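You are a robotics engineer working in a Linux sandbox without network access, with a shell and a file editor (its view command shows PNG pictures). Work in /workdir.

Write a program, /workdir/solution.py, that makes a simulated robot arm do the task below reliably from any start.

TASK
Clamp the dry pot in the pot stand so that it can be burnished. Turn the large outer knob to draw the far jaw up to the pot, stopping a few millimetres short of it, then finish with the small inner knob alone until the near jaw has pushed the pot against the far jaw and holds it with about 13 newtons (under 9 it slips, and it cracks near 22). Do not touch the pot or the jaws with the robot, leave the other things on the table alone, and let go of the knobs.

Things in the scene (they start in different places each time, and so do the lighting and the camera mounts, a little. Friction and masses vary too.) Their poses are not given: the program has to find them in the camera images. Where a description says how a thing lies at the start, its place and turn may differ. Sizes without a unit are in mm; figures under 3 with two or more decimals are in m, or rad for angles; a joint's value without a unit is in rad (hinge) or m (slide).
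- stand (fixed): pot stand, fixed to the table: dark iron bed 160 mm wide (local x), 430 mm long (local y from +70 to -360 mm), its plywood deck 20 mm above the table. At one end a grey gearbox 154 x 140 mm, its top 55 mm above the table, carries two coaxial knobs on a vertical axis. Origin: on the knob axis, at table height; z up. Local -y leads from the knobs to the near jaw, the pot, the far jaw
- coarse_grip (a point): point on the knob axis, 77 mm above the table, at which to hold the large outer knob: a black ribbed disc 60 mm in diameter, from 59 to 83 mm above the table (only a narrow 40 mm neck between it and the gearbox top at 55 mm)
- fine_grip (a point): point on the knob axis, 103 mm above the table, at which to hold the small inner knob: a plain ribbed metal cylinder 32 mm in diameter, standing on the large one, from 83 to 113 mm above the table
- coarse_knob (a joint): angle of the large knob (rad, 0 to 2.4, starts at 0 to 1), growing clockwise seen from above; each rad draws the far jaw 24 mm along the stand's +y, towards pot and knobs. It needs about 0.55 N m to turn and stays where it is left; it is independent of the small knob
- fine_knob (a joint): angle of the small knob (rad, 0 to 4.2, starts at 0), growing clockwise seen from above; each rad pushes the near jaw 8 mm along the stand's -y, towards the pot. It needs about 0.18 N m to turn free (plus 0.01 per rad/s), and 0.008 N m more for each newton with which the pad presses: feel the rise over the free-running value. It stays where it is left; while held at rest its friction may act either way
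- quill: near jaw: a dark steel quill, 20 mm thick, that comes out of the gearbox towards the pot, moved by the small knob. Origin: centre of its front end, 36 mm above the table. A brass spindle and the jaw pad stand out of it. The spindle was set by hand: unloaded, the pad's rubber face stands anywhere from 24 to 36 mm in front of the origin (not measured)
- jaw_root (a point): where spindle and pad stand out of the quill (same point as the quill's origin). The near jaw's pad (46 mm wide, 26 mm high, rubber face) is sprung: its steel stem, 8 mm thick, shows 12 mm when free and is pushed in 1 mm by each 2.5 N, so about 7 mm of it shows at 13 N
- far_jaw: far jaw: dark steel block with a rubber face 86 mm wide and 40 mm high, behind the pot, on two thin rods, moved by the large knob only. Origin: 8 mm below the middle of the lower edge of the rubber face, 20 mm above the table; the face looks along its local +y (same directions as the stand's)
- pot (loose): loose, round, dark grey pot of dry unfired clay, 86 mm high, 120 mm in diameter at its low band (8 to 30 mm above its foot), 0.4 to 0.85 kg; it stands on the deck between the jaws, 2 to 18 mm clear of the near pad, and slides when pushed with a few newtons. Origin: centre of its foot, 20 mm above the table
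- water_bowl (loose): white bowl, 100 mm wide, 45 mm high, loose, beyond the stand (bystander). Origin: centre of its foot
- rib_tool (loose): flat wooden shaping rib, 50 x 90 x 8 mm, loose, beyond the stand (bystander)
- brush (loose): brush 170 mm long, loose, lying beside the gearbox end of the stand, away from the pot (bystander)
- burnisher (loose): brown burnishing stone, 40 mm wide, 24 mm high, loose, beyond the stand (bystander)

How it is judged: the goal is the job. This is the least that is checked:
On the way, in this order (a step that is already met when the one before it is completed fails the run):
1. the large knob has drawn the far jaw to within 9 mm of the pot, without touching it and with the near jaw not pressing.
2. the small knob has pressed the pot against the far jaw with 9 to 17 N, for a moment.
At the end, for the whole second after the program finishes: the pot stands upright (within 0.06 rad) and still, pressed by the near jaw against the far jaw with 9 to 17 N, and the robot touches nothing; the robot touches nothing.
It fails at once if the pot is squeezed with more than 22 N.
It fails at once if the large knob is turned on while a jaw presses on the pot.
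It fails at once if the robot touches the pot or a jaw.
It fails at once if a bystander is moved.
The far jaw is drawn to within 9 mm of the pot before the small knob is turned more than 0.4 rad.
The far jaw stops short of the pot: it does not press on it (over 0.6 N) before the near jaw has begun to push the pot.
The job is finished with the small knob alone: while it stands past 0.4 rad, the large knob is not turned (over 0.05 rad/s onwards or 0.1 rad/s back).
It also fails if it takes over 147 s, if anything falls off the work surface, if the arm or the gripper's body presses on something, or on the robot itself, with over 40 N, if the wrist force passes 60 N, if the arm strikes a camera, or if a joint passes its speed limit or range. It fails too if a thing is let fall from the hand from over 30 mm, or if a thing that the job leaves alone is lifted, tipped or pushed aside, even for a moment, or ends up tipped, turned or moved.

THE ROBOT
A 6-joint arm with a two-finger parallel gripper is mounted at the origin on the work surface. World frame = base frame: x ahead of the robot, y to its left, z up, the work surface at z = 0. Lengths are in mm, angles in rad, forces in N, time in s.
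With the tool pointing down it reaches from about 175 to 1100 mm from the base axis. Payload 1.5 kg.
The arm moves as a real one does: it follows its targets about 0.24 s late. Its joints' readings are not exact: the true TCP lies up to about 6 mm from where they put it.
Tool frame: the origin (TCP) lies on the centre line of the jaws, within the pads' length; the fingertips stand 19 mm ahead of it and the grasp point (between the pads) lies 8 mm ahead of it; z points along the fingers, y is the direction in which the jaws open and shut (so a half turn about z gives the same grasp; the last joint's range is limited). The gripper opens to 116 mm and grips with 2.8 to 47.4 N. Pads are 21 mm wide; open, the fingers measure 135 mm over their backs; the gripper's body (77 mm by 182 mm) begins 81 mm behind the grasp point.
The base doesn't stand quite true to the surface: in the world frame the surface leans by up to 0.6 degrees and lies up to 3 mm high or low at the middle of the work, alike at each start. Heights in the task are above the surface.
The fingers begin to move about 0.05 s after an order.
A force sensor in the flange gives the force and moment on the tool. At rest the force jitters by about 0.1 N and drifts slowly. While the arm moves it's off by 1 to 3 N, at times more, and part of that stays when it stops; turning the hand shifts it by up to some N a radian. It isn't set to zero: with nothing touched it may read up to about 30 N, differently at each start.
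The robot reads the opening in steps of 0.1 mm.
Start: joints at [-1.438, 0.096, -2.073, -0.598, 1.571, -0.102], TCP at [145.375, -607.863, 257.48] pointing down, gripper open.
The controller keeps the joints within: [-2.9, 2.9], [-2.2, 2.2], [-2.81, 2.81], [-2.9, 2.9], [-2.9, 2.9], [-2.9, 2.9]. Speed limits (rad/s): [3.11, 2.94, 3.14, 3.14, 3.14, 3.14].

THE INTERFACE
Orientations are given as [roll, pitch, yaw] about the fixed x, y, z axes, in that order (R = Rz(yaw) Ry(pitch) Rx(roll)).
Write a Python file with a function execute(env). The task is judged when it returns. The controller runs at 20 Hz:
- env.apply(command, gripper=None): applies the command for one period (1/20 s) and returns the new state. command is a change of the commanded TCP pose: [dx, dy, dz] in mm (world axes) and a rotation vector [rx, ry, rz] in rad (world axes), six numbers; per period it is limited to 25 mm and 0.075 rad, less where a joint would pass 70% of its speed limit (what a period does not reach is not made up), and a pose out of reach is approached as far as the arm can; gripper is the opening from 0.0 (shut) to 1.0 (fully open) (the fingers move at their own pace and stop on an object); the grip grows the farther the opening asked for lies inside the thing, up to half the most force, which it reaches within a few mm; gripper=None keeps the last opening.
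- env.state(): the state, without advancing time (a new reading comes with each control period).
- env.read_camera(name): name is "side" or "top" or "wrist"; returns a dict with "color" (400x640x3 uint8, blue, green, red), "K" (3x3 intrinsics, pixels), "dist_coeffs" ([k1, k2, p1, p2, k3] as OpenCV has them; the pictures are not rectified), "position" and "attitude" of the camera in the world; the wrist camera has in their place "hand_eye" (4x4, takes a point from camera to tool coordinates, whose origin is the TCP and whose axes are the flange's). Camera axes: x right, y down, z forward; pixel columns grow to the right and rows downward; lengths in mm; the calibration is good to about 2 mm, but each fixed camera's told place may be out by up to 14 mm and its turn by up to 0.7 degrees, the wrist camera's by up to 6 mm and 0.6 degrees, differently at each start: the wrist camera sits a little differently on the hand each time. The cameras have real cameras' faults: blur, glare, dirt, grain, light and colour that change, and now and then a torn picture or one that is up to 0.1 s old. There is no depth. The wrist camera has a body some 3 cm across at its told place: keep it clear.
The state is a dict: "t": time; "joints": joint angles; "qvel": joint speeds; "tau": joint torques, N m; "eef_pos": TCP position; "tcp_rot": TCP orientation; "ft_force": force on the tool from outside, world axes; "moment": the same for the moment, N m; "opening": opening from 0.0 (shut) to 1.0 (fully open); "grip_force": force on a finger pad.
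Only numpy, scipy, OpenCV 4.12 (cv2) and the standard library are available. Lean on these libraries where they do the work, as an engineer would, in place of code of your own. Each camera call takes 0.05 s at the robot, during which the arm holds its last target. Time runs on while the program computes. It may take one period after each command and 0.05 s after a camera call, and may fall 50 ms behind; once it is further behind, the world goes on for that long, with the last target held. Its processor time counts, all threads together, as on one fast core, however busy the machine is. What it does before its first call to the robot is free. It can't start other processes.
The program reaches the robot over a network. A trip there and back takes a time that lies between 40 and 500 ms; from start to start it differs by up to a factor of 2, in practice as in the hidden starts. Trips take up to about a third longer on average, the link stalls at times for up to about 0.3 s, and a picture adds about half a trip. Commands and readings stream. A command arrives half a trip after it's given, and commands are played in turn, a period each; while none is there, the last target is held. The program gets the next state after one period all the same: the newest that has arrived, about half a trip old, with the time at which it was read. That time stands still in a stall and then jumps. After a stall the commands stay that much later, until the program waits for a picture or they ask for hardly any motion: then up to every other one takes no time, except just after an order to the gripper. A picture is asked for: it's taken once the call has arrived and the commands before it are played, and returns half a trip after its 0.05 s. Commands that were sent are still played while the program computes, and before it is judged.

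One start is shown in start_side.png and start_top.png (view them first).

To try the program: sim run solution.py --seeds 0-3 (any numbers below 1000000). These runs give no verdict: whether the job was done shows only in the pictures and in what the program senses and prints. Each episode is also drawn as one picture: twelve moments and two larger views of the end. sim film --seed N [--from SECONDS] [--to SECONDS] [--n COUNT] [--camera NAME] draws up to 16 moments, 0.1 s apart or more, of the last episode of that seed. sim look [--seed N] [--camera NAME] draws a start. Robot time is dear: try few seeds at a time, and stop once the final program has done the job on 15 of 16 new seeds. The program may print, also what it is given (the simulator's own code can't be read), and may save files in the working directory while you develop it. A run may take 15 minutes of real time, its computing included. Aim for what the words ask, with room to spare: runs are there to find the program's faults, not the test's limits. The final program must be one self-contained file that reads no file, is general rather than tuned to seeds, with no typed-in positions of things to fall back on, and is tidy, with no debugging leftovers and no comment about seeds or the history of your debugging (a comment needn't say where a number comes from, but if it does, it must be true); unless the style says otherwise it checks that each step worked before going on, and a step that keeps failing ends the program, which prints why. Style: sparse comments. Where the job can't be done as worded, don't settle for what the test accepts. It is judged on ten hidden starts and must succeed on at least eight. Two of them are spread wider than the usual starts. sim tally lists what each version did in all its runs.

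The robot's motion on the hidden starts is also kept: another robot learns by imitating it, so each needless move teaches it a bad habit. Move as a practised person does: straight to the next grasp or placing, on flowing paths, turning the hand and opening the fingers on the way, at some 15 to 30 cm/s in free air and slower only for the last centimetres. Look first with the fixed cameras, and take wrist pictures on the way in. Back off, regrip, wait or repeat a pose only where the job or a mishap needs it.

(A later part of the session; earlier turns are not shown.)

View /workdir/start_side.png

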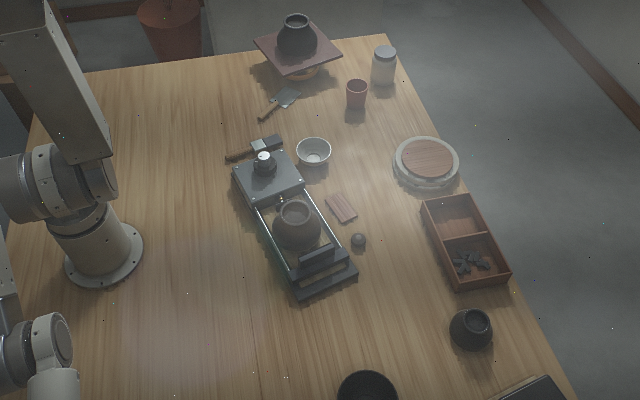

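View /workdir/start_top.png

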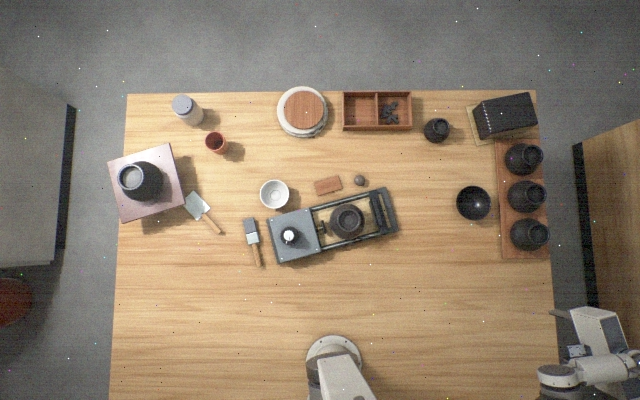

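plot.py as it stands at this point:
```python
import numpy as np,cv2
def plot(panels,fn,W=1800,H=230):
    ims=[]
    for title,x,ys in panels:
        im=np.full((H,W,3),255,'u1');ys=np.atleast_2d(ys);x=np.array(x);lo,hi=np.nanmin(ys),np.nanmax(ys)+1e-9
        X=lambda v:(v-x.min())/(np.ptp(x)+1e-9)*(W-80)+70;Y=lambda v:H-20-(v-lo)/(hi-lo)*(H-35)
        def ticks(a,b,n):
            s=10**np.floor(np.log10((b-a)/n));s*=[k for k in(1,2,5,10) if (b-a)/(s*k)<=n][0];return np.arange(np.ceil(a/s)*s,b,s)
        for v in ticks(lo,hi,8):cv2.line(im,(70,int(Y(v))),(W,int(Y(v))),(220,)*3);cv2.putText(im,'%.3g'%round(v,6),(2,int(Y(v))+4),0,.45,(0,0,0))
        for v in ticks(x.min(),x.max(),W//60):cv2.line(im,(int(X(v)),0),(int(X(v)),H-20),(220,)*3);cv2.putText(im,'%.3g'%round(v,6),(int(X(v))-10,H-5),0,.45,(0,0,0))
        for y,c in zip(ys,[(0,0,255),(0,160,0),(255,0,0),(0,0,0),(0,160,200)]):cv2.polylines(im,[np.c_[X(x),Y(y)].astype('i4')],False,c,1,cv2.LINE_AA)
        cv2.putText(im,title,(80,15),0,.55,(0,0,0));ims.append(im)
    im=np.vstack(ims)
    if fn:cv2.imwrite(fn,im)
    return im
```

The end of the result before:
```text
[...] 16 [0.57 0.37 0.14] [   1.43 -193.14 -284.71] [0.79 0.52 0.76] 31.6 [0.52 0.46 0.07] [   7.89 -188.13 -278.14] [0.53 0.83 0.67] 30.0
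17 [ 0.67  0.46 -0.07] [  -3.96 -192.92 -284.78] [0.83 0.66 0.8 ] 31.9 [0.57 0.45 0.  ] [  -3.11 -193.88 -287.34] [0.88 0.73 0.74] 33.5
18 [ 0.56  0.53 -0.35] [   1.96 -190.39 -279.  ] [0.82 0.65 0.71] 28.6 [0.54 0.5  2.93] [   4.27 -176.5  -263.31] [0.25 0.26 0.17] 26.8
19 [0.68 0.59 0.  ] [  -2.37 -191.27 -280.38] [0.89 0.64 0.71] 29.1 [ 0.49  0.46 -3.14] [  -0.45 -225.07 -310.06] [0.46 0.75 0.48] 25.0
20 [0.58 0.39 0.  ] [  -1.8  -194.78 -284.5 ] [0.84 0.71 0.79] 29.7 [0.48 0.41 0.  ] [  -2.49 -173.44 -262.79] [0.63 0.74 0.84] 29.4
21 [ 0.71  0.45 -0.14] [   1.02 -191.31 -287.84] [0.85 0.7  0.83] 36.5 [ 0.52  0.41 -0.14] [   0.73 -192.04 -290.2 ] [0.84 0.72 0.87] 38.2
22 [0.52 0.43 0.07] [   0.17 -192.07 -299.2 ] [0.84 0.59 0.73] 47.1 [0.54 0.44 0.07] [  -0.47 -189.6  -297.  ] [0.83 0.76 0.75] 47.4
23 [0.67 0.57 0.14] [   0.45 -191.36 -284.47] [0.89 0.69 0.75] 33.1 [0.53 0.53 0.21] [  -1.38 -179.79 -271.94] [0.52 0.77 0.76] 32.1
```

```bash
cd /workdir; cat > solution.py <<'E'
"""Clamp the pot in the pot stand. Lengths in mm, angles in rad, forces in N, moments in N m."""
import cv2
import numpy as np

PERIOD = 0.05
FULL_OPENING = 116.0
GRASP_AHEAD = 8.0
WRIST_LIMIT = 2.8

POT_RADIUS = 60.0
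COARSE_HEIGHT, COARSE_WIDTH, COARSE_PITCH = 77.0, 60.0, 24.0
FINE_HEIGHT, FINE_WIDTH, FINE_PITCH, FINE_TRAVEL = 103.0, 32.0, 8.0, 4.1
NEWTONS_PER_RAD = 2.5 * FINE_PITCH
MOMENT_PER_NEWTON = 0.008
WANTED_GAP, GAP_TOLERANCE = 4.5, 2.0
WANTED_FORCE, FORCE_TOLERANCE = 13.0, 2.0

FRAME, POT, JAW = range(3)
STAND_MIDDLE = np.array([0.0, -140.0, 30.0])


class Failure(Exception):
    pass


# ---------------------------------------------------------------- geometry

def rotation(vector):
    return cv2.Rodrigues(np.array(vector, float))[0]


def pose(position, rpy):
    T = np.eye(4)
    T[:3, :3] = rotation([0, 0, rpy[2]]) @ rotation([0, rpy[1], 0]) @ rotation([rpy[0], 0, 0])
    T[:3, 3] = position
    return T


def nudge(motion, pivot):
    T = np.eye(4)
    T[:3, :3] = rotation(motion[3:6])
    T[:3, 3] = motion[:3] + pivot - T[:3, :3] @ pivot
    return T


def heading(T):
    return np.arctan2(T[1, 0], T[0, 0])


def on_table(T):
    return pose([T[0, 3], T[1, 3], 0], [0, 0, heading(T)])


def bearing(point):
    return np.arctan2(point[1], point[0])


def wrap(angle, period=2 * np.pi):
    return (angle + period / 2) % period - period / 2


# ---------------------------------------------------------------- edge models

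class Edges:
    """Rows of point (3), tangent (3), part and sign (+1: brighter right of the tangent, -1: darker, 0: either)."""

    def __init__(self, spacing):
        self.spacing, self.rows = spacing, []

    def add(self, points, tangents, part, sign):
        self.rows.append(np.c_[points, tangents, np.tile([part, sign], (len(points), 1))])

    def line(self, a, b, part, sign=0):
        a, b = np.array(a, float), np.array(b, float)
        length = np.linalg.norm(b - a)
        n = max(2, round(length / self.spacing))
        tangent = (b - a) / length
        along = 2 + (length - 4) * (np.arange(n) + 0.5) / n
        self.add(a + along[:, None] * tangent, np.tile(tangent, (n, 1)), part, sign)

    def circle(self, x, y, z, r, part, sign=0, eye=None, near_side=False):
        a = np.linspace(0, 2 * np.pi, max(8, int(2 * np.pi * r / self.spacing)), endpoint=False)
        if eye is not None:
            a = a[((eye[0] - x) * np.cos(a) + (eye[1] - y) * np.sin(a) > r) == near_side]
        c, s = np.cos(a), np.sin(a)
        self.add(np.c_[x + r * c, y + r * s, z + 0 * a], np.c_[-s, c, 0 * a], part, sign)

    def box(self, box, eye, part, signs, creases=True, feet=True):
        """signs is for the -y, +x, +y and -x sides; None leaves a side out."""
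        half, y0, y1, z0, z1 = box
        corners = [(-half, y0), (half, y0), (half, y1), (-half, y1)]
        facing = [eye[1] < y0, eye[0] > half, eye[1] > y1, eye[0] < -half]
        for a, b, faces_eye, sign in zip(corners, corners[1:] + corners[:1], facing, signs):
            if sign is None:
                continue
            if not faces_eye:
                self.line((*a, z1), (*b, z1), part, sign)
            if faces_eye and feet:
                self.line((*a, z0), (*b, z0), part, sign)
            if faces_eye and creases:
                self.line((*a, z1), (*b, z1), part)

    def array(self):
        return np.vstack(self.rows)


def unhidden(points, eye, boxes, discs):
    ray = eye - points
    ray = ray / np.linalg.norm(ray, axis=1, keepdims=True) + 1e-9
    clear = np.ones(len(points), bool)
    for x, (half, y0, y1, z0, z1) in boxes:
        a = (np.array([x - half + 0.3, y0 + 0.3, z0]) - points) / ray
        b = (np.array([x + half - 0.3, y1 - 0.3, z1 - 0.3]) - points) / ray
        clear &= np.maximum(np.minimum(a, b).max(1), 0) >= np.maximum(a, b).min(1)
    for x, y, z, r in discs:
        t = (z - points[:, 2]) / ray[:, 2]
        clear &= (t < 1) | (np.hypot(*(points[:, :2] + t[:, None] * ray[:, :2] - [x, y]).T) > r)
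    return clear


def stand_edges(camera, layout, close):
    """Visible edges in the stand's frame. layout is the pot's x and y and the y of the far jaw's face."""
    eye = camera[:3, 3]
    x, y, jaw = layout
    bed = (80, -360, 70, 0, 14)
    deck = (60, -334.7, -89.5, 14, 20)
    gearbox = (76.6, -83.5, 54.7, 14, 54.7)
    rubber = (43, jaw - 6.5, jaw, 28, 68)
    plate = (44, jaw - 18.5, jaw - 6.5, 37.5, 72)
    crossbar = (75, jaw - 38, jaw - 8, 22, 37.5)
    near_jaw = (24, -133, -108, 23, 49)
    quill = (10, -110, -85, 26, 46)
    rod = (5, jaw - 8, -85, 24, 34)

    model = Edges(4.0 if close else 5.0)
    model.box(bed, eye, FRAME, (1, 1, 1, 1), creases=False)
    model.box(deck, eye, FRAME, (-1, -1, -1, -1), creases=False)
    model.box(gearbox, eye, FRAME, (0, 0, 0, 0), feet=False)
    model.circle(0, 0, 113, FINE_WIDTH / 2, FRAME)
    model.circle(0, 0, 83, COARSE_WIDTH / 2, FRAME, 1, eye)
    if close:
        for screw in ((-66.1, 44.6), (66.1, 44.6), (-66.1, -73.8), (66.1, -73.8)):
            model.circle(*screw, 57.6, 3.6, FRAME)
    model.circle(x, y, 106, 36.8, POT)
    model.circle(x, y, 106, 31, POT, 1)
    model.circle(x, y, 50, 59, POT, 1, eye)
    model.circle(x, y, 28, 59.5, POT, 1, eye, near_side=True)
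    model.box(rubber, eye, JAW, (None, None, 1, None), creases=close)
    model.box(plate, eye, JAW, (0, None, 0, None), feet=False)
    model.box(crossbar, eye, JAW, (0, None, 0, None))

    boxes = [(0, b) for b in (deck, gearbox, rubber, plate, crossbar, near_jaw, quill)] + [(68, rod), (-68, rod)]
    discs = [(x, y, z, r) for z, r in ((28, 60), (39, 60), (50, 60), (65, 55), (80, 48), (93, 41), (106, 37))]
    discs += [(0, 0, z, r) for z, r in ((59, 30), (71, 30), (83, 30), (93, 16), (103, 16), (113, 16))]
    edges = model.array()
    return edges[unhidden(edges[:, :3], eye, boxes, discs)]


def finger_edges():
    """Outline of the fully open fingers as the wrist camera sees it, in the tool frame."""
    outline = [((10, 69, -50), (10.3, 67, 18.9)),
               ((10.3, 68, 18.9), (10.3, 59.5, 18.9)),
               ((9.7, 58, 17.4), (-9.7, 58, 17.4)),
               ((-9.7, 58, 17.4), (-9.7, 58, -38.1)),
               ((-9.7, 57, -38.1), (-9.7, 62.5, -38.1)),
               ((-10.3, 61.1, -38.1), (-10.3, 61.1, -55))]
    model = Edges(1.5)
    for side in (-1, 1):
        for segment in outline:
            model.line(*np.multiply(segment, [1, side, 1]), FRAME, side)
    return model.array()


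# ---------------------------------------------------------------- vision

class Picture:
    """A camera shot prepared for edge fitting. 'camera' is always the camera's pose in the model's frame."""

    def __init__(self, shot):
        self.shot = shot
        warm_cool = cv2.transform(shot["color"].astype(np.float32), np.float32([[0, 0.35, 0.65], [0.8, 0.2, 0]]))
        smooth = cv2.GaussianBlur(warm_cool, (0, 0), 0.7)
        self.warm = smooth[..., 0]
        self.gradient = np.dstack([cv2.Scharr(smooth, -1, 1, 0), cv2.Scharr(smooth, -1, 0, 1)]) / 32
        self.gain = 1 / (cv2.blur(self.warm, (9, 9)) + np.float32(0.15 * self.warm.mean() + 1))
        self.gain[:4] = self.gain[-4:] = self.gain[:, :4] = self.gain[:, -4:] = 0

    def project(self, camera, points):
        q = (points - camera[:3, 3]) @ camera[:3, :3]
        x, y = q[..., 0] / q[..., 2], q[..., 1] / q[..., 2]
        k1, k2, p1, p2, k3 = self.shot["dist_coeffs"]
        K = self.shot["K"]
        r = np.minimum(x * x + y * y, 1.5)
        f = 1 + r * (k1 + r * (k2 + r * k3))
        u = x * f + 2 * p1 * x * y + p2 * (r + 2 * x * x)
        v = y * f + 2 * p2 * x * y + p1 * (r + 2 * y * y)
        return np.stack([K[0, 0] * u + K[0, 2], K[1, 1] * v + K[1, 2]], -1).astype(np.float32)

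    def hide_hand(self, hand_eye):
        self.gain[345:] = 0
        for side in (-1, 1):
            finger = np.array([(x, side * y, z) for x in (-14, 14) for y, z in ((54, 22), (70, 22), (54, -70), (76, -70))])
            cv2.fillConvexPoly(self.gain, cv2.convexHull(self.project(hand_eye, finger).astype(np.int32)), 0)

    def place(self, camera, edges):
        uv = self.project(camera, edges[:, :3])
        t = self.project(camera, edges[:, :3] + edges[:, 3:6]) - uv
        return uv, np.c_[-t[:, 1], t[:, 0]] / np.linalg.norm(t, axis=1, keepdims=True)

    @staticmethod
    def sample(image, uv):
        return cv2.remap(image, np.asarray(uv, np.float32), None, cv2.INTER_LINEAR)

    def slope(self, uv, normal):
        g = self.sample(self.gradient, uv)
        return np.stack([g[..., i] * normal[:, :1] + g[..., i + 2] * normal[:, 1:] for i in (0, 1)])

    @staticmethod
    def contrast(slope, edges):
        sign = edges[:, 7:].astype(np.float32)
        return np.where(sign == 0, np.sqrt((slope[0] ** 2 + slope[1] ** 2) / 2), slope[0] * sign)

    def evidence(self, uv, normal, edges):
        """uv holds a pixel for each edge point and each hypothesis."""
        s = self.contrast(self.slope(uv, normal), edges) * self.sample(self.gain, uv)
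        return (s / (abs(s) + 0.1)).mean(0)

    def best_shift(self, camera, edges, radius, stride):
        uv, normal = self.place(camera, edges)
        steps = np.arange(-radius, radius + 0.1, stride, dtype=np.float32)
        shifts = np.stack(np.meshgrid(steps, steps), -1).reshape(-1, 2)
        evidence = self.evidence(uv[:, None] + shifts, normal, edges)
        return evidence.max(), shifts[evidence.argmax()]

    def best_move(self, camera, edges, xs, ys):
        if not len(edges):
            return np.zeros(2)
        moves = np.array([(x, y, 0) for x in xs for y in ys])
        uv = self.project(camera, edges[:, None, :3] + moves)
        return moves[self.evidence(uv, self.place(camera, edges)[1], edges).argmax(), :2]

    def match(self, uv, normal, edges, reach):
        """Offset along the normal to the likeliest picture edge, with its weight and polarity."""
        steps = np.arange(-np.ceil(2 * reach) - 1, np.ceil(2 * reach) + 1.1, 0.5)
        across = uv[:, None] + steps[:, None] * normal[:, None]
        along = normal[:, None, ::-1] * [1.2, -1.2]
        slope = sum(self.slope(across + k * along, normal) for k in (-1, 0, 1)) / 3
        s = self.contrast(slope, edges)
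        a, b, c = s[:, :-2], s[:, 1:-1], s[:, 2:]
        peaks = np.where((b > a) & (b >= c) & (b > 0), b, 0)
        k = (peaks * np.exp(-0.5 * (steps[1:-1] / reach) ** 2)).argmax(1)
        i = np.arange(len(k))
        fraction = np.clip(0.25 * (a - c)[i, k] / np.minimum((a - 2 * b + c)[i, k], -1e-6), -0.25, 0.25)
        strength = peaks[i, k] * self.sample(self.gain, uv[:, None])[:, 0]
        return steps[k + 1] + fraction, strength ** 2 / (strength ** 2 + 0.04 ** 2), np.sign(slope.sum(0)[i, k + 1])

    def refine(self, camera, edges, pivot, pose_sigma, reaches, shift=(0, 0)):
        """Robust fit of the pose (6), the layout (3) and the glow of bright areas (1).

        Returns the camera, the change of layout, and for each part the share of its edges that was found.
        """
        sigma = np.r_[pose_sigma, 5, 5, 5, 0.4]
        part = edges[:, 6].astype(int)

        def pixels(x):
            moves = np.array([[0, 0, 0], [x[6], x[7], 0], [0, x[8], 0]])
            return self.project(nudge(x, pivot) @ camera, edges[:, :3] + moves[part])

        uv, normal = self.place(camera, edges)
        J = np.stack([((pixels(h) - uv) * normal).sum(1) / h.sum() for h in np.diag(0.05 * sigma)], 1)
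        x, start = np.zeros(10), uv + shift
        for reach in reaches:
            miss, weight, polarity = self.match(start, normal, edges, reach)
            J[:, 9] = -polarity
            target = miss + ((start - uv) * normal).sum(1) + J[:, :9] @ x[:9]
            for scale in (2 * reach, reach, max(reach / 2, 0.6)):
                w = 0.45 * weight / (1 + (miss / scale) ** 2) ** 2
                x = np.linalg.solve(J.T @ (J * w[:, None]) + np.diag(sigma ** -2), J.T @ (w * target))
                miss = target - J @ x
            start = uv = pixels(x)
        in_view = self.sample(self.gain, uv[:, None])[:, 0] > 0
        support = np.bincount(part, weight * (abs(miss) < 1), 3) / np.maximum(np.bincount(part, in_view, 3), 30)
        return nudge(x, pivot) @ camera, x[6:9], support


class Sighting:
    """The stand, the pot and the far jaw as fitted in one picture."""

    def __init__(self, picture, camera_in_world, stand, layout, close, search, span):
        sigma = [30, 30, 8 if close else 15, 0.012, 0.012, 0.05]
        camera = np.linalg.inv(stand) @ camera_in_world
        layout = np.array(layout, float)
        edges = stand_edges(camera, layout, close)
        frame = edges[edges[:, 6] == FRAME]

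        radius, turns, heights = search
        tries = [nudge([0, 0, z, 0, 0, a], STAND_MIDDLE) @ camera for a in turns for z in heights]
        shifts = [picture.best_shift(c, frame[::3], radius, 2 if close else 1) for c in tries]
        reaches = (4, 3, 2, 1.5, 1) if close else (2, 1.5, 1, 1)
        fits = [picture.refine(tries[i], frame, STAND_MIDDLE, sigma, reaches, shifts[i][1])
                for i in np.argsort([-s[0] for s in shifts])[:4]]
        camera = max(fits, key=lambda fit: fit[2][FRAME])[0]

        edges = stand_edges(camera, layout, close)
        ys = np.arange(-span, span + 0.1)
        layout[:2] += picture.best_move(camera, edges[edges[:, 6] == POT][::2], np.arange(-9, 9.1, 1.5), ys)
        layout[2] += picture.best_move(camera, edges[edges[:, 6] == JAW], [0], ys)[1]
        edges = stand_edges(camera, layout, close)
        camera, change, support = picture.refine(camera, edges, STAND_MIDDLE, sigma, (1.5, 1.2, 1))

        self.stand = camera_in_world @ np.linalg.inv(camera)
        self.layout = layout + change
        self.gap = self.layout[1] - POT_RADIUS - self.layout[2]
        self.support = support
        self.shows_frame = support[FRAME] > 0.5
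        self.shows_gap = self.shows_frame and min(support[POT], support[JAW]) > 0.35


def stand_candidates(picture, camera):
    """Rough poses of the stand, likeliest first, from a template matched on a plan view of the table."""
    cell = 7.0
    xs, ys = np.arange(-100, 1150, cell), np.arange(-750, 750, cell)
    X, Y = np.meshgrid(xs, ys)
    uv = picture.project(camera, np.dstack([X, Y, np.full_like(X, 40)]))
    plan = cv2.remap(np.log(picture.warm + 15), uv, None, cv2.INTER_LINEAR, borderMode=cv2.BORDER_REPLICATE)
    plan -= cv2.GaussianBlur(plan, (0, 0), 10)
    half = 38
    U, V = np.meshgrid(*[cell * np.arange(-half, half + 1)] * 2)
    found = []
    for yaw in np.arange(-np.pi, np.pi, np.pi / 36):
        c, s = np.cos(yaw), np.sin(yaw)
        x, y = c * U + s * V, c * V - s * U + STAND_MIDDLE[1]
        area = np.float32((abs(x) < 104) & (y < 90) & (y > -384))
        shade = np.zeros_like(area)
        shade[(abs(x) < 80) & (y < 70) & (y > -360)] = -1
        shade[(abs(x) < 58) & (y < -90) & (y > -280)] = -0.3
        shade[(abs(x) < 77) & (y < 55) & (y > -85)] = -0.45
        shade[(np.hypot(x, y + 192) < 60) | (np.hypot(x, y) < 30)] = -1
        shade[np.hypot(x, y) < 16] = 0
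        shade = (shade - shade.sum() / area.sum()) * area
        response = cv2.matchTemplate(plan, shade, cv2.TM_CCORR)
        response /= np.sqrt(cv2.matchTemplate(plan * plan, area, cv2.TM_CCORR).clip(1))
        _, score, _, (i, j) = cv2.minMaxLoc(response)
        found.append((score, xs[i + half] + s * STAND_MIDDLE[1], ys[j + half] - c * STAND_MIDDLE[1], yaw))
    for _ in range(4):
        _, x, y, yaw = max(found)
        yield pose([x, y, 0], [0, 0, yaw])
        found = [f for f in found if abs(wrap(f[3] - yaw)) > 0.3]


def read_fixed(env, name):
    shot = env.read_camera(name)
    return Picture(shot), pose(shot["position"], shot["attitude"])


def survey(env):
    """Sightings by the fixed cameras, by name."""
    mid_travel = (0, -192, -285)
    search = (13, (-0.06, -0.03, 0, 0.03, 0.06), (-15, 15))
    for _ in range(3):
        views = {name: read_fixed(env, name) for name in ("top", "side")}
        for name, view in views.items():
            tried = []
            for stand in stand_candidates(*view):
                tried.append(Sighting(*view, stand, mid_travel, False, search, 32))
                if tried[-1].shows_gap and tried[-1].support[FRAME] > 0.65:
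                    break
            best = max(tried, key=lambda s: s.support.sum())
            if best.shows_gap:
                both = {n: best if n == name else Sighting(*v, on_table(best.stand), best.layout, False, search, 12)
                        for n, v in views.items()}
                return {n: s for n, s in both.items() if s.shows_gap}
    raise Failure("the fixed cameras do not show the stand with its pot and far jaw")


def look_closely(arm, stand, layout):
    """Sighting by the wrist camera, whose mount is corrected by the fingers in the same picture."""
    for _ in range(4):
        shot = arm.env.read_camera("wrist")
        state = arm.refresh()
        picture, told, fingers = Picture(shot), np.array(shot["hand_eye"]), finger_edges()
        shift = picture.best_shift(told, fingers[::2], 24, 1.5)[1]
        mount_sigma = [4, 4, 4, 0.007, 0.007, 0.007]
        hand_eye, _, support = picture.refine(told, fingers, told[:3, 3], mount_sigma, (4, 3, 2, 1.5, 1), shift)
        picture.hide_hand(hand_eye)
        camera = pose(state["eef_pos"], state["tcp_rot"]) @ hand_eye
        seen = Sighting(picture, camera, stand, layout, True, (36, (-0.02, 0, 0.02), (-4, 4)), 6)
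        at_rest = np.linalg.norm(state["eef_pos"] - arm.position) < 3
        if at_rest and support[FRAME] > 0.45 and seen.shows_frame:
            return seen
    raise Failure("the wrist camera does not show the stand and the fingers well enough")


def remaining_gap(env, sightings, gap, expected):
    """The gap that is left, from how far the fixed cameras see that the far jaw has come."""
    votes = []
    for name in ("side", "top", "side", "top"):
        if name not in sightings:
            continue
        before = sightings[name]
        layout = before.layout + [0, 0, gap - expected]
        now = Sighting(*read_fixed(env, name), before.stand, layout, False, (2, (0,), (0,)), 30)
        if not (now.shows_frame and now.support[JAW] > 0.35):
            continue
        left = gap - (now.layout[2] - before.layout[2])
        for other in [expected] + votes:
            if abs(left - other) < GAP_TOLERANCE:
                return (left + other) / 2
        votes.append(left)
    raise Failure("the fixed cameras do not confirm where the far jaw stands")


# ---------------------------------------------------------------- feel

class PadForce:
    """Infers the pad's force from the torque against the small knob's angle.

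    The force is nil, rises until the pot slides, stays level across the gap, then rises again. Each such
    course is scored against two torque readings, allowing for their offsets and for slow drift with angle.
    """
    NOISE = 0.009
    DRIFT = (0.025, 0.005)
    KNOTS = np.arange(-0.7, 5.0, 0.7)

    def __init__(self, gap):
        grid = np.meshgrid(np.arange(0.1, 2.9, 0.05), np.arange(0.025, 1.5, 0.025), [1.3, 2.1, 2.9, 3.9, 5.0])
        self.touch, slide, self.friction = (g.ravel() for g in grid)
        self.clamp = self.touch + slide
        self.misfit = ((slide * FINE_PITCH - gap) / 1.8) ** 2 + ((self.friction - 2.7) / 1.3) ** 2
        self.normal = [np.diag(np.r_[1.0, np.full(len(self.KNOTS), d ** -2)]) for d in self.DRIFT]
        self.projection = [np.zeros((len(self.KNOTS) + 1, len(slide))) for _ in self.DRIFT]

    def add(self, channel, angle, torque):
        pushing = np.clip(NEWTONS_PER_RAD * (angle - self.touch), 0, self.friction)
        force = np.maximum(pushing, NEWTONS_PER_RAD * (angle - self.clamp))
        residual = (torque - MOMENT_PER_NEWTON * force) / self.NOISE
        basis = np.r_[1.0, np.exp(-0.5 * ((angle - self.KNOTS) / 0.7) ** 2)] / self.NOISE
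        self.misfit += residual ** 2
        self.normal[channel] += np.outer(basis, basis)
        self.projection[channel] += np.outer(basis, residual)

    def feel(self, angle, state, previous):
        speed = state["qvel"][5]
        if angle < 0.03 or speed < 0.08:
            return
        acceleration = (speed - previous["qvel"][5]) / (state["t"] - previous["t"])
        wrist_losses = 0.487 + 0.177 * speed + 0.013 * acceleration
        self.add(0, angle, state["moment"][2] - 0.01 * speed)
        self.add(1, angle, state["tau"][5] - wrist_losses - 0.01 * speed)

    def clamp_angle(self):
        """Mean and spread of the angle from which the clamping force counts."""
        misfit = self.misfit - sum((p * (np.linalg.inv(n) @ p)).sum(0) for n, p in zip(self.normal, self.projection))
        weight = np.exp(-0.5 * (misfit - misfit.min()))
        mean = np.average(self.clamp, weights=weight)
        return mean, np.sqrt(np.average((self.clamp - mean) ** 2, weights=weight))


# ---------------------------------------------------------------- motion

class Arm:
    """Keeps the commanded position and yaw of the downward-pointing hand."""

    def __init__(self, env):
        self.env = env
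        state = self.refresh()
        self.position, self.yaw = np.array(state["eef_pos"], float), float(state["tcp_rot"][2])
        self.free_force = None

    def refresh(self):
        self.state = self.env.state()
        return self.state

    def step(self, position, yaw, opening=None):
        command = np.r_[position - self.position, 0, 0, yaw - self.yaw]
        self.state = self.env.apply(command, None if opening is None else opening / FULL_OPENING)
        self.position, self.yaw = np.array(position, float), yaw
        if self.free_force is not None and np.linalg.norm(self.state["ft_force"] - self.free_force) > 48:
            raise Failure("the hand presses too hard on something")

    def hold(self, periods, opening=None):
        for i in range(periods):
            self.step(self.position, self.yaw, opening if i == 0 else None)

    def wait_for(self, condition, seconds=3.0):
        for _ in range(round(seconds / PERIOD)):
            if condition(self.state):
                return True
            self.hold(1)
        return False

    def glide(self, points, yaw, speed=280.0, turn_rate=1.3, ramp=0.5, opening=None):
        """Follows the Bezier curve with these control points, turning on the way."""
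        u = np.linspace(0, 1, 100)[:, None]
        curve = [self.position] + [np.array(p, float) for p in points]
        while len(curve) > 1:
            curve = [(1 - u) * a + u * b for a, b in zip(curve, curve[1:])]
        path = np.c_[curve[0], self.yaw + u * (yaw - self.yaw)]
        delta = np.diff(path, axis=0)
        cost = np.maximum(np.linalg.norm(delta[:, :3], axis=1) / speed, abs(delta[:, 3]) / turn_rate)
        clock = np.r_[0, np.cumsum(cost + 1e-9)]
        n = int(np.ceil((clock[-1] + ramp) / PERIOD))
        t = (np.arange(n) + 0.5) * PERIOD
        pace = np.sin(np.pi / 2 * np.minimum(np.minimum(t, t[::-1]) / ramp, 1)) ** 2
        for i, moment in enumerate(clock[-1] * np.cumsum(pace) / pace.sum()):
            target = np.array([np.interp(moment, clock, column) for column in path.T])
            self.step(target[:3], target[3], opening if i == 0 else None)

    def yaw_for(self, wrist_angle, position):
        """The yaw at which the last joint stands at this angle with the hand at this position."""
        state = self.state
        yaw = self.yaw + wrap(state["tcp_rot"][2] - self.yaw)
        return yaw + state["joints"][5] - wrist_angle + bearing(position) - bearing(state["eef_pos"])

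    def close_on(self, width):
        self.free_force = np.array(self.state["ft_force"])
        self.hold(1, width - 14)

    def confirm_grip(self, width, what):
        if not self.wait_for(lambda s: s["grip_force"] > 15 and abs(s["opening"] * FULL_OPENING - width) < 3):
            raise Failure(f"the fingers did not close on the {what}")


# ---------------------------------------------------------------- the job

def grip_point(stand, height):
    return (stand @ [0, 0, height + GRASP_AHEAD, 1])[:3]


def fly_over(arm, stand):
    """Goes to where the wrist camera sees both the knobs and the far jaw, on the way to the knobs."""
    middle = (stand @ [0, STAND_MIDDLE[1], 185, 1])[:3]
    yaw = bearing(middle) + wrap(heading(stand) - bearing(middle), np.pi)
    arm.glide([middle - 20 * np.array([np.cos(yaw), np.sin(yaw), 0])], yaw, ramp=0.7)
    arm.hold(7)


def draw_far_jaw(arm, stand, sightings, gap):
    """Turns the large knob, and ends holding the small one with the gap confirmed. Returns the gap."""
    coarse, fine = grip_point(stand, COARSE_HEIGHT), grip_point(stand, FINE_HEIGHT)
    fine_yaw = arm.yaw_for(WRIST_LIMIT - FINE_TRAVEL, fine)
    turn = (gap - WANTED_GAP) / COARSE_PITCH
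    yaw = min(fine_yaw + turn, arm.yaw + 1.8, arm.yaw_for(-WRIST_LIMIT, coarse))
    yaw = max(yaw, arm.yaw_for(WRIST_LIMIT - turn, coarse))
    arm.glide([coarse + [0, 0, 100], coarse + [0, 0, 50], coarse], yaw, speed=200, ramp=0.6, opening=COARSE_WIDTH + 24)
    left = gap
    for _ in range(3):
        arm.hold(4)
        arm.close_on(COARSE_WIDTH)
        arm.confirm_grip(COARSE_WIDTH, "large knob")
        arm.glide([coarse], arm.yaw - (left - WANTED_GAP) / COARSE_PITCH, turn_rate=0.9)
        arm.hold(6)
        arm.hold(2, COARSE_WIDTH + 16)
        arm.glide([fine, fine], max(fine_yaw, arm.yaw), speed=120, ramp=0.35)
        arm.hold(1)
        arm.close_on(FINE_WIDTH)
        arm.hold(3)
        left = remaining_gap(arm.env, sightings, gap, WANTED_GAP)
        print(f"gap after the large knob: {left:.1f} mm")
        if abs(left - WANTED_GAP) < GAP_TOLERANCE:
            arm.confirm_grip(FINE_WIDTH, "small knob")
            return left
        arm.hold(12, COARSE_WIDTH + 24)
        arm.glide([coarse], arm.yaw, speed=100)
    raise Failure("the far jaw does not stop at the wanted gap")


def press_pot(arm, gap):
    """Turns the small knob until the pad presses with the wanted force. Returns the force."""
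    pad = PadForce(gap)
    squeeze = WANTED_FORCE / NEWTONS_PER_RAD
    start_yaw, start_angle, previous = arm.yaw, arm.state["joints"][5], arm.state
    angle = ordered = rate = 0.0
    clamp, spread = pad.clamp_angle()
    for _ in range(round(25 / PERIOD)):
        # The readings lag the orders, so the order never runs a whole squeeze ahead of the angle felt.
        goal = min(clamp - spread + squeeze, angle + 0.62, FINE_TRAVEL)
        rate += 0.45 * (np.clip(2.8 * (goal - ordered), 0, 0.6) - rate)
        ordered += rate * PERIOD
        arm.step(arm.position, start_yaw - ordered)
        if arm.state["t"] > previous["t"]:
            angle = arm.state["joints"][5] - start_angle
            pad.feel(angle, arm.state, previous)
            clamp, spread = pad.clamp_angle()
            previous = arm.state
        if goal - ordered < 0.02 and ordered - angle < 0.06:
            break
    force = NEWTONS_PER_RAD * (ordered - clamp)
    if NEWTONS_PER_RAD * spread > FORCE_TOLERANCE or force < WANTED_FORCE - FORCE_TOLERANCE:
        raise Failure("the small knob's torque does not show the pot being clamped")
    if force > WANTED_FORCE + FORCE_TOLERANCE:
        arm.glide([arm.position], start_yaw - clamp - squeeze, turn_rate=0.4, ramp=0.3)
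        arm.hold(6)
        force = WANTED_FORCE
    print(f"small knob turned {start_yaw - arm.yaw:.2f} rad, pad force {force:.1f} +- {NEWTONS_PER_RAD * spread:.1f} N")


def let_go(arm):
    arm.free_force = None
    width = min(arm.state["opening"] * FULL_OPENING + 36, FULL_OPENING)
    arm.hold(4, width)
    arm.glide([[*arm.position[:2], max(arm.position[2], 175)]], arm.yaw, speed=180, ramp=0.4)
    if not arm.wait_for(lambda s: s["grip_force"] < 1 and abs(s["eef_pos"][2] - arm.position[2]) < 15):
        print("stopped: the hand did not come clear of the knobs")


def clamp_pot(arm):
    sightings = survey(arm.env)
    rough = on_table(np.mean([s.stand for s in sightings.values()], axis=0))
    fly_over(arm, rough)
    near = look_closely(arm, rough, np.mean([s.layout for s in sightings.values()], axis=0))
    gaps = [s.gap for s in (*sightings.values(), near) if s.shows_gap]
    gap = np.median(gaps)
    print("gap between far jaw and pot, by camera:", np.round(gaps, 1))
    if np.sum(abs(np.array(gaps) - gap) < GAP_TOLERANCE) < 2:
        raise Failure("no two cameras agree on the gap")
    press_pot(arm, draw_far_jaw(arm, near.stand, sightings, gap))


def execute(env):
    cv2.setNumThreads(1)
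    arm = Arm(env)
    try:
        clamp_pot(arm)
    except Failure as failure:
        print("stopped:", failure)
    let_go(arm)
E
cat > devtail.py <<'E'

import pickle,time
_execute=execute
class Rec:
    def __init__(s,env): s.env=env;s.log=[];s.pics=[]
    def state(s): return s.env.state()
    def apply(s,c,gripper=None):
        st=s.env.apply(c,gripper);s.log.append(dict(st,c=np.array(c),g=gripper));return st
    def read_camera(s,n):
        c=s.env.read_camera(n);s.pics.append(dict(c,name=n,s=s.env.state()));return c
_S=[];_init=Sighting.__init__
def _i(s,*a):
    _init(s,*a);_S.append(s);print('  sight',a[4],grip_point(s.stand,95),round(heading(s.stand),3),s.layout,s.support)
Sighting.__init__=_i
_gp=grip_point;_A=[];_ai=Arm.__init__
def _a(s,e): _ai(s,e);_A.append(s)
Arm.__init__=_a
_df=draw_far_jaw
def draw_far_jaw(arm,stand,*a):
    stand=stand.copy();stand[:2,3]+=OFFSET;return _df(arm,stand,*a)
def execute(env):
    np.set_printoptions(precision=2,suppress=True,linewidth=200)
    r=Rec(env);n=0
    try:
        _execute(r);n=len(r.log);print('done at',env.state()['t'])
        S=[s for s in _S if s.shows_frame][0].stand;arm=_A[0];a=heading(S)
        arm.glide([(on_table(S)@[-20,-125,160,1])[:3]],a,opening=116);arm.hold(8);r.read_camera('wrist')
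    finally:
        f='data/r_%s_%d.pkl'%(TAG,r.pics[0]['position'][0]*100);print(f);pickle.dump(dict(log=r.log,pics=r.pics,n=n),open(f,'wb'))
E
cat > off.py <<'E'
import pickle,glob,time,sys
from solution import *
import solution
np.set_printoptions(precision=2,suppress=True,linewidth=200);cv2.setNumThreads(1)
class E:
    def __init__(s,a): s.a=a
    def read_camera(s,n): return s.a[n][0]
for f in sorted(glob.glob('data/p[012]_*')):
    a=pickle.load(open(f,'rb'));t=time.process_time();S=survey(E(a));print(f,time.process_time()-t)
    for n,s in S.items():print('  ',n,s.stand[:3,3],s.layout,s.gap.round(1),s.support)
    if 'p2' in f:
        L=[l for l in a['log'] if l['tag'] in('fine','hold')];pad=PadForce(4.5);pr=L[0];t=time.process_time()
        for i,l in enumerate(L):
            if l['t']>pr['t']:
                an=l['joints'][5]-L[0]['joints'][5];pad.feel(an,l,pr);pr=l;c=pad.clamp_angle()
                if i%6==0:print('    ',an.round(2),np.array(c))
        print(20*(an-c[0]),(time.process_time()-t)/len(L))
E
OMP_NUM_THREADS=1 python3 off.py
```

```text
data/p0_110204660.pkl 0.20315594299999998
   top [400.07 297.1    1.09] [  -2.9  -192.99 -286.41] 33.4 [0.75 0.57 0.69]
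   side [413.63 283.91 -20.25] [  -0.9  -194.18 -289.19] 35.0 [0.86 0.64 0.76]
data/p0_95226770.pkl 0.203546037
   top [462.83  69.89   4.34] [   3.25 -191.45 -282.91] 31.5 [0.87 0.76 0.82]
   side [446.37  73.57  -5.48] [   2.73 -191.95 -284.86] 32.9 [0.9  0.8  0.85]
data/p1_393_294.pkl 0.19129394700000002
   top [400.07 297.1    1.09] [  -2.9  -192.99 -286.41] 33.4 [0.75 0.57 0.69]
   side [413.63 283.91 -20.25] [  -0.9  -194.18 -289.19] 35.0 [0.86 0.64 0.76]
data/p1_461_65.pkl 0.20283249700000006
   top [462.83  69.89   4.34] [   3.25 -191.45 -282.91] 31.5 [0.87 0.76 0.82]
   side [446.37  73.57  -5.48] [   2.73 -191.95 -284.86] 32.9 [0.9  0.8  0.85]
data/p2_459_93.pkl 0.2020047559999999
   top [469.48  97.21   7.29] [   1.7  -192.61 -278.09] 25.5 [0.87 0.65 0.73]
   side [472.01 110.93  -3.77] [   0.67 -192.18 -278.78] 26.6 [0.81 0.76 0.8 ]
     0.0 [2.04 0.84]
     0.04 [2.04 0.84]
     0.16 [2.05 0.83]
     0.31 [2.14 0.78]
     0.46 [2.22 0.74]
     0.61 [2.26 0.72]
     0.76 [2.16 0.76]
     0.9 [1.77 0.76]
     1.05 [1.6  0.67]
     1.21 [1.57 0.58]
     1.36 [1.65 0.6 ]
     1.51 [1.25 0.16]
     1.66 [1.23 0.06]
     1.95 [1.23 0.03]
     2.08 [1.23 0.03]
     2.14 [1.23 0.03]
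18.42903375566649 0.0006486895740740749
data/p2_565_44.pkl 0.19822814200000005
   top [561.9   50.51   7.88] [  -4.7  -193.14 -292.44] 39.3 [0.87 0.69 0.73]
   side [568.71  61.71 -12.06] [  -3.57 -193.81 -293.35] 39.5 [0.86 0.79 0.82]
     -0.0 [2.04 0.84]
     0.0 [2.04 0.84]
     0.08 [2.04 0.84]
     0.21 [2.09 0.81]
     0.38 [2.13 0.79]
     0.52 [2.22 0.74]
     0.66 [2.3 0.7]
     0.82 [2.36 0.67]
     0.97 [2.47 0.61]
     1.11 [2.47 0.6 ]
     1.27 [2.63 0.52]
     1.42 [2.7  0.48]
     1.57 [2.61 0.5 ]
     1.71 [2.08 0.22]
     1.87 [2.1  0.21]
     2.0 [2.12 0.19]
     2.17 [2.15 0.17]
     2.32 [2.01 0.03]
     2.47 [2.   0.03]
     2.62 [2.   0.03]
     2.71 [2.   0.03]
14.427184461801135 0.0006139485572519074
```

```bash
cd /workdir; cat > mk.sh <<'E'
(cat solution.py; echo "TAG='$1';OFFSET=$2"; cat devtail.py) > dev.py
E
cat > pr.py <<'E'
from plot import *
import pickle,glob,sys,os
ims=[];st=[]
for f in sorted(glob.glob(f'data/r_{sys.argv[1]}_*'),key=os.path.getmtime):
    a=pickle.load(open(f,'rb'));L=a['log'][:a['n'] or None];g=lambda k:np.array([l[k] for l in L]);t=g('t');k=np.argmax(g('grip_force')>1)-3;print(f)
    v=np.r_[0,np.linalg.norm(np.diff(g('eef_pos'),axis=0),axis=1)/np.maximum(np.diff(t),.02)]
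    ims.append(plot([('speed, z',t,[v.clip(0,350),g('eef_pos')[:,2],g('opening')*116]),('q6, qvel6',t,[g('joints')[:,5],g('qvel')[:,5]]),('F',t,(g('ft_force')-g('ft_force')[k]).T),('Mz',t,g('moment')[:,2]-g('moment')[k,2])],None,W=900,H=190))
    c=a['pics'][-1]['color'][100:230,250:400].astype(float);c=(np.clip(c/np.percentile(c,99),0,1)**.55*255).astype('u1');st.append(cv2.resize(c,None,fx=4,fy=4,interpolation=cv2.INTER_CUBIC))
while len(ims)%2:ims.append(ims[0]*0)
while len(st)%3:st.append(st[0]*0)
cv2.imwrite('/tmp/a.png',np.vstack([np.hstack(ims[i:i+2]) for i in range(0,len(ims),2)]));cv2.imwrite('/tmp/b.png',np.vstack([np.hstack(st[i:i+3]) for i in range(0,len(st),3)]))
E
sh mk.sh a '(0,0)'; sim run dev.py --seeds 11-14; python3 pr.py a
```

View /tmp/a.png

View /tmp/b.png

```text
seed 11: ran (14.11 s, 0.33 s of it while the program computed)
  peaks (forces smoothed over 0.04 s; joint_speed as a share of its limit): {'wrist_N': 48.71, 'joint_speed': 0.39}
  printed:
      sight False [448.21  31.   103.76] -0.301 [  -2.73 -191.34 -284.69] [0.75 0.62 0.64]
      sight False [464.89  32.42 111.16] -0.295 [  -2.52 -191.81 -287.49] [0.85 0.74 0.79]
      sight True [466.98  32.8  106.56] -0.304 [  -3.19 -193.08 -287.82] [0.84 0.55 0.7 ]
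    gap between far jaw and pot, by camera: [33.4 35.7 34.7]
    stopped: the hand presses too hard on something
    done at 9.6583
    data/r_a_36534.pkl
seed 12: stopped at 8.28 s: the force at the wrist passed 60 N (8.28 s, 0.32 s of it while the program computed)
  peaks (forces smoothed over 0.04 s; joint_speed as a share of its limit): {'wrist_N': 60.05, 'joint_speed': 0.39}
  printed:
      sight False [535.66  70.07 101.4 ] -0.04 [  -2.19 -194.05 -277.67] [0.79 0.61 0.79]
      sight False [523.77  71.73 100.05] -0.023 [  -0.15 -193.05 -277.59] [0.73 0.68 0.79]
      sight True [542.37  60.5  111.24] -0.027 [  -1.73 -194.75 -279.02] [0.59 0.51 0.5 ]
    gap between far jaw and pot, by camera: [23.6 24.5 24.3]
    data/r_a_37796.pkl
seed 13: stopped at 9.42 s: the force at the wrist passed 60 N (9.42 s, 0.52 s of it while the program computed)
  peaks (forces smoothed over 0.04 s; joint_speed as a share of its limit): {'wrist_N': 60.2, 'joint_speed': 0.4}
  printed:
      sight False [555.63 223.94 110.38] -0.008 [   6.56 -191.09 -276.53] [0.55 0.6  0.71]
      sight False [ 547.97 -295.44   97.89] 3.117 [   9.16 -195.85 -270.03] [0.23 0.24 0.23]
      sight False [ 624.22 -292.42  116.09] -2.888 [   4.8  -201.19 -254.42] [0.13 0.21 0.32]
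      sight False [ 505.66 -285.62  124.85] 2.889 [  -9.92 -197.28 -266.44] [0.14 0.22 0.28]
      sight False [546.11 222.44  98.99] -0.004 [  -3.56 -192.8  -276.96] [0.83 0.63 0.83]
      sight True [558.23 219.4  105.01] -0.008 [  -3.44 -193.27 -277.57] [0.82 0.71 0.64]
    gap between far jaw and pot, by camera: [25.4 24.2 24.3]
    data/r_a_39691.pkl
seed 14: ran (14.66 s, 0.3 s of it while the program computed)
  peaks (forces smoothed over 0.04 s; joint_speed as a share of its limit): {'wrist_N': 37.27, 'joint_speed': 0.39}
  printed:
      sight False [401.16 177.59 114.39] 0.612 [   1.2  -190.85 -284.96] [0.76 0.64 0.82]
      sight False [401.74 166.23  92.42] 0.618 [   1.18 -192.4  -286.06] [0.73 0.71 0.87]
      sight True [408.72 169.93 106.38] 0.604 [   0.78 -193.88 -287.4 ] [0.67 0.67 0.71]
    gap between far jaw and pot, by camera: [34.1 33.7 33.5]
    stopped: the hand presses too hard on something
    done at 10.2167
    data/r_a_39263.pkl
seed 11 drawn, picture: /workdir/pics/film_12_11.png
seed 12 drawn, picture: /workdir/pics/film_12_12.png
seed 13 drawn, picture: /workdir/pics/film_12_13.png
seed 14 drawn, picture: /workdir/pics/film_12_14.png
4 run
data/r_a_37796.pkl
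data/r_a_39691.pkl
data/r_a_36534.pkl
data/r_a_39263.pkl
```

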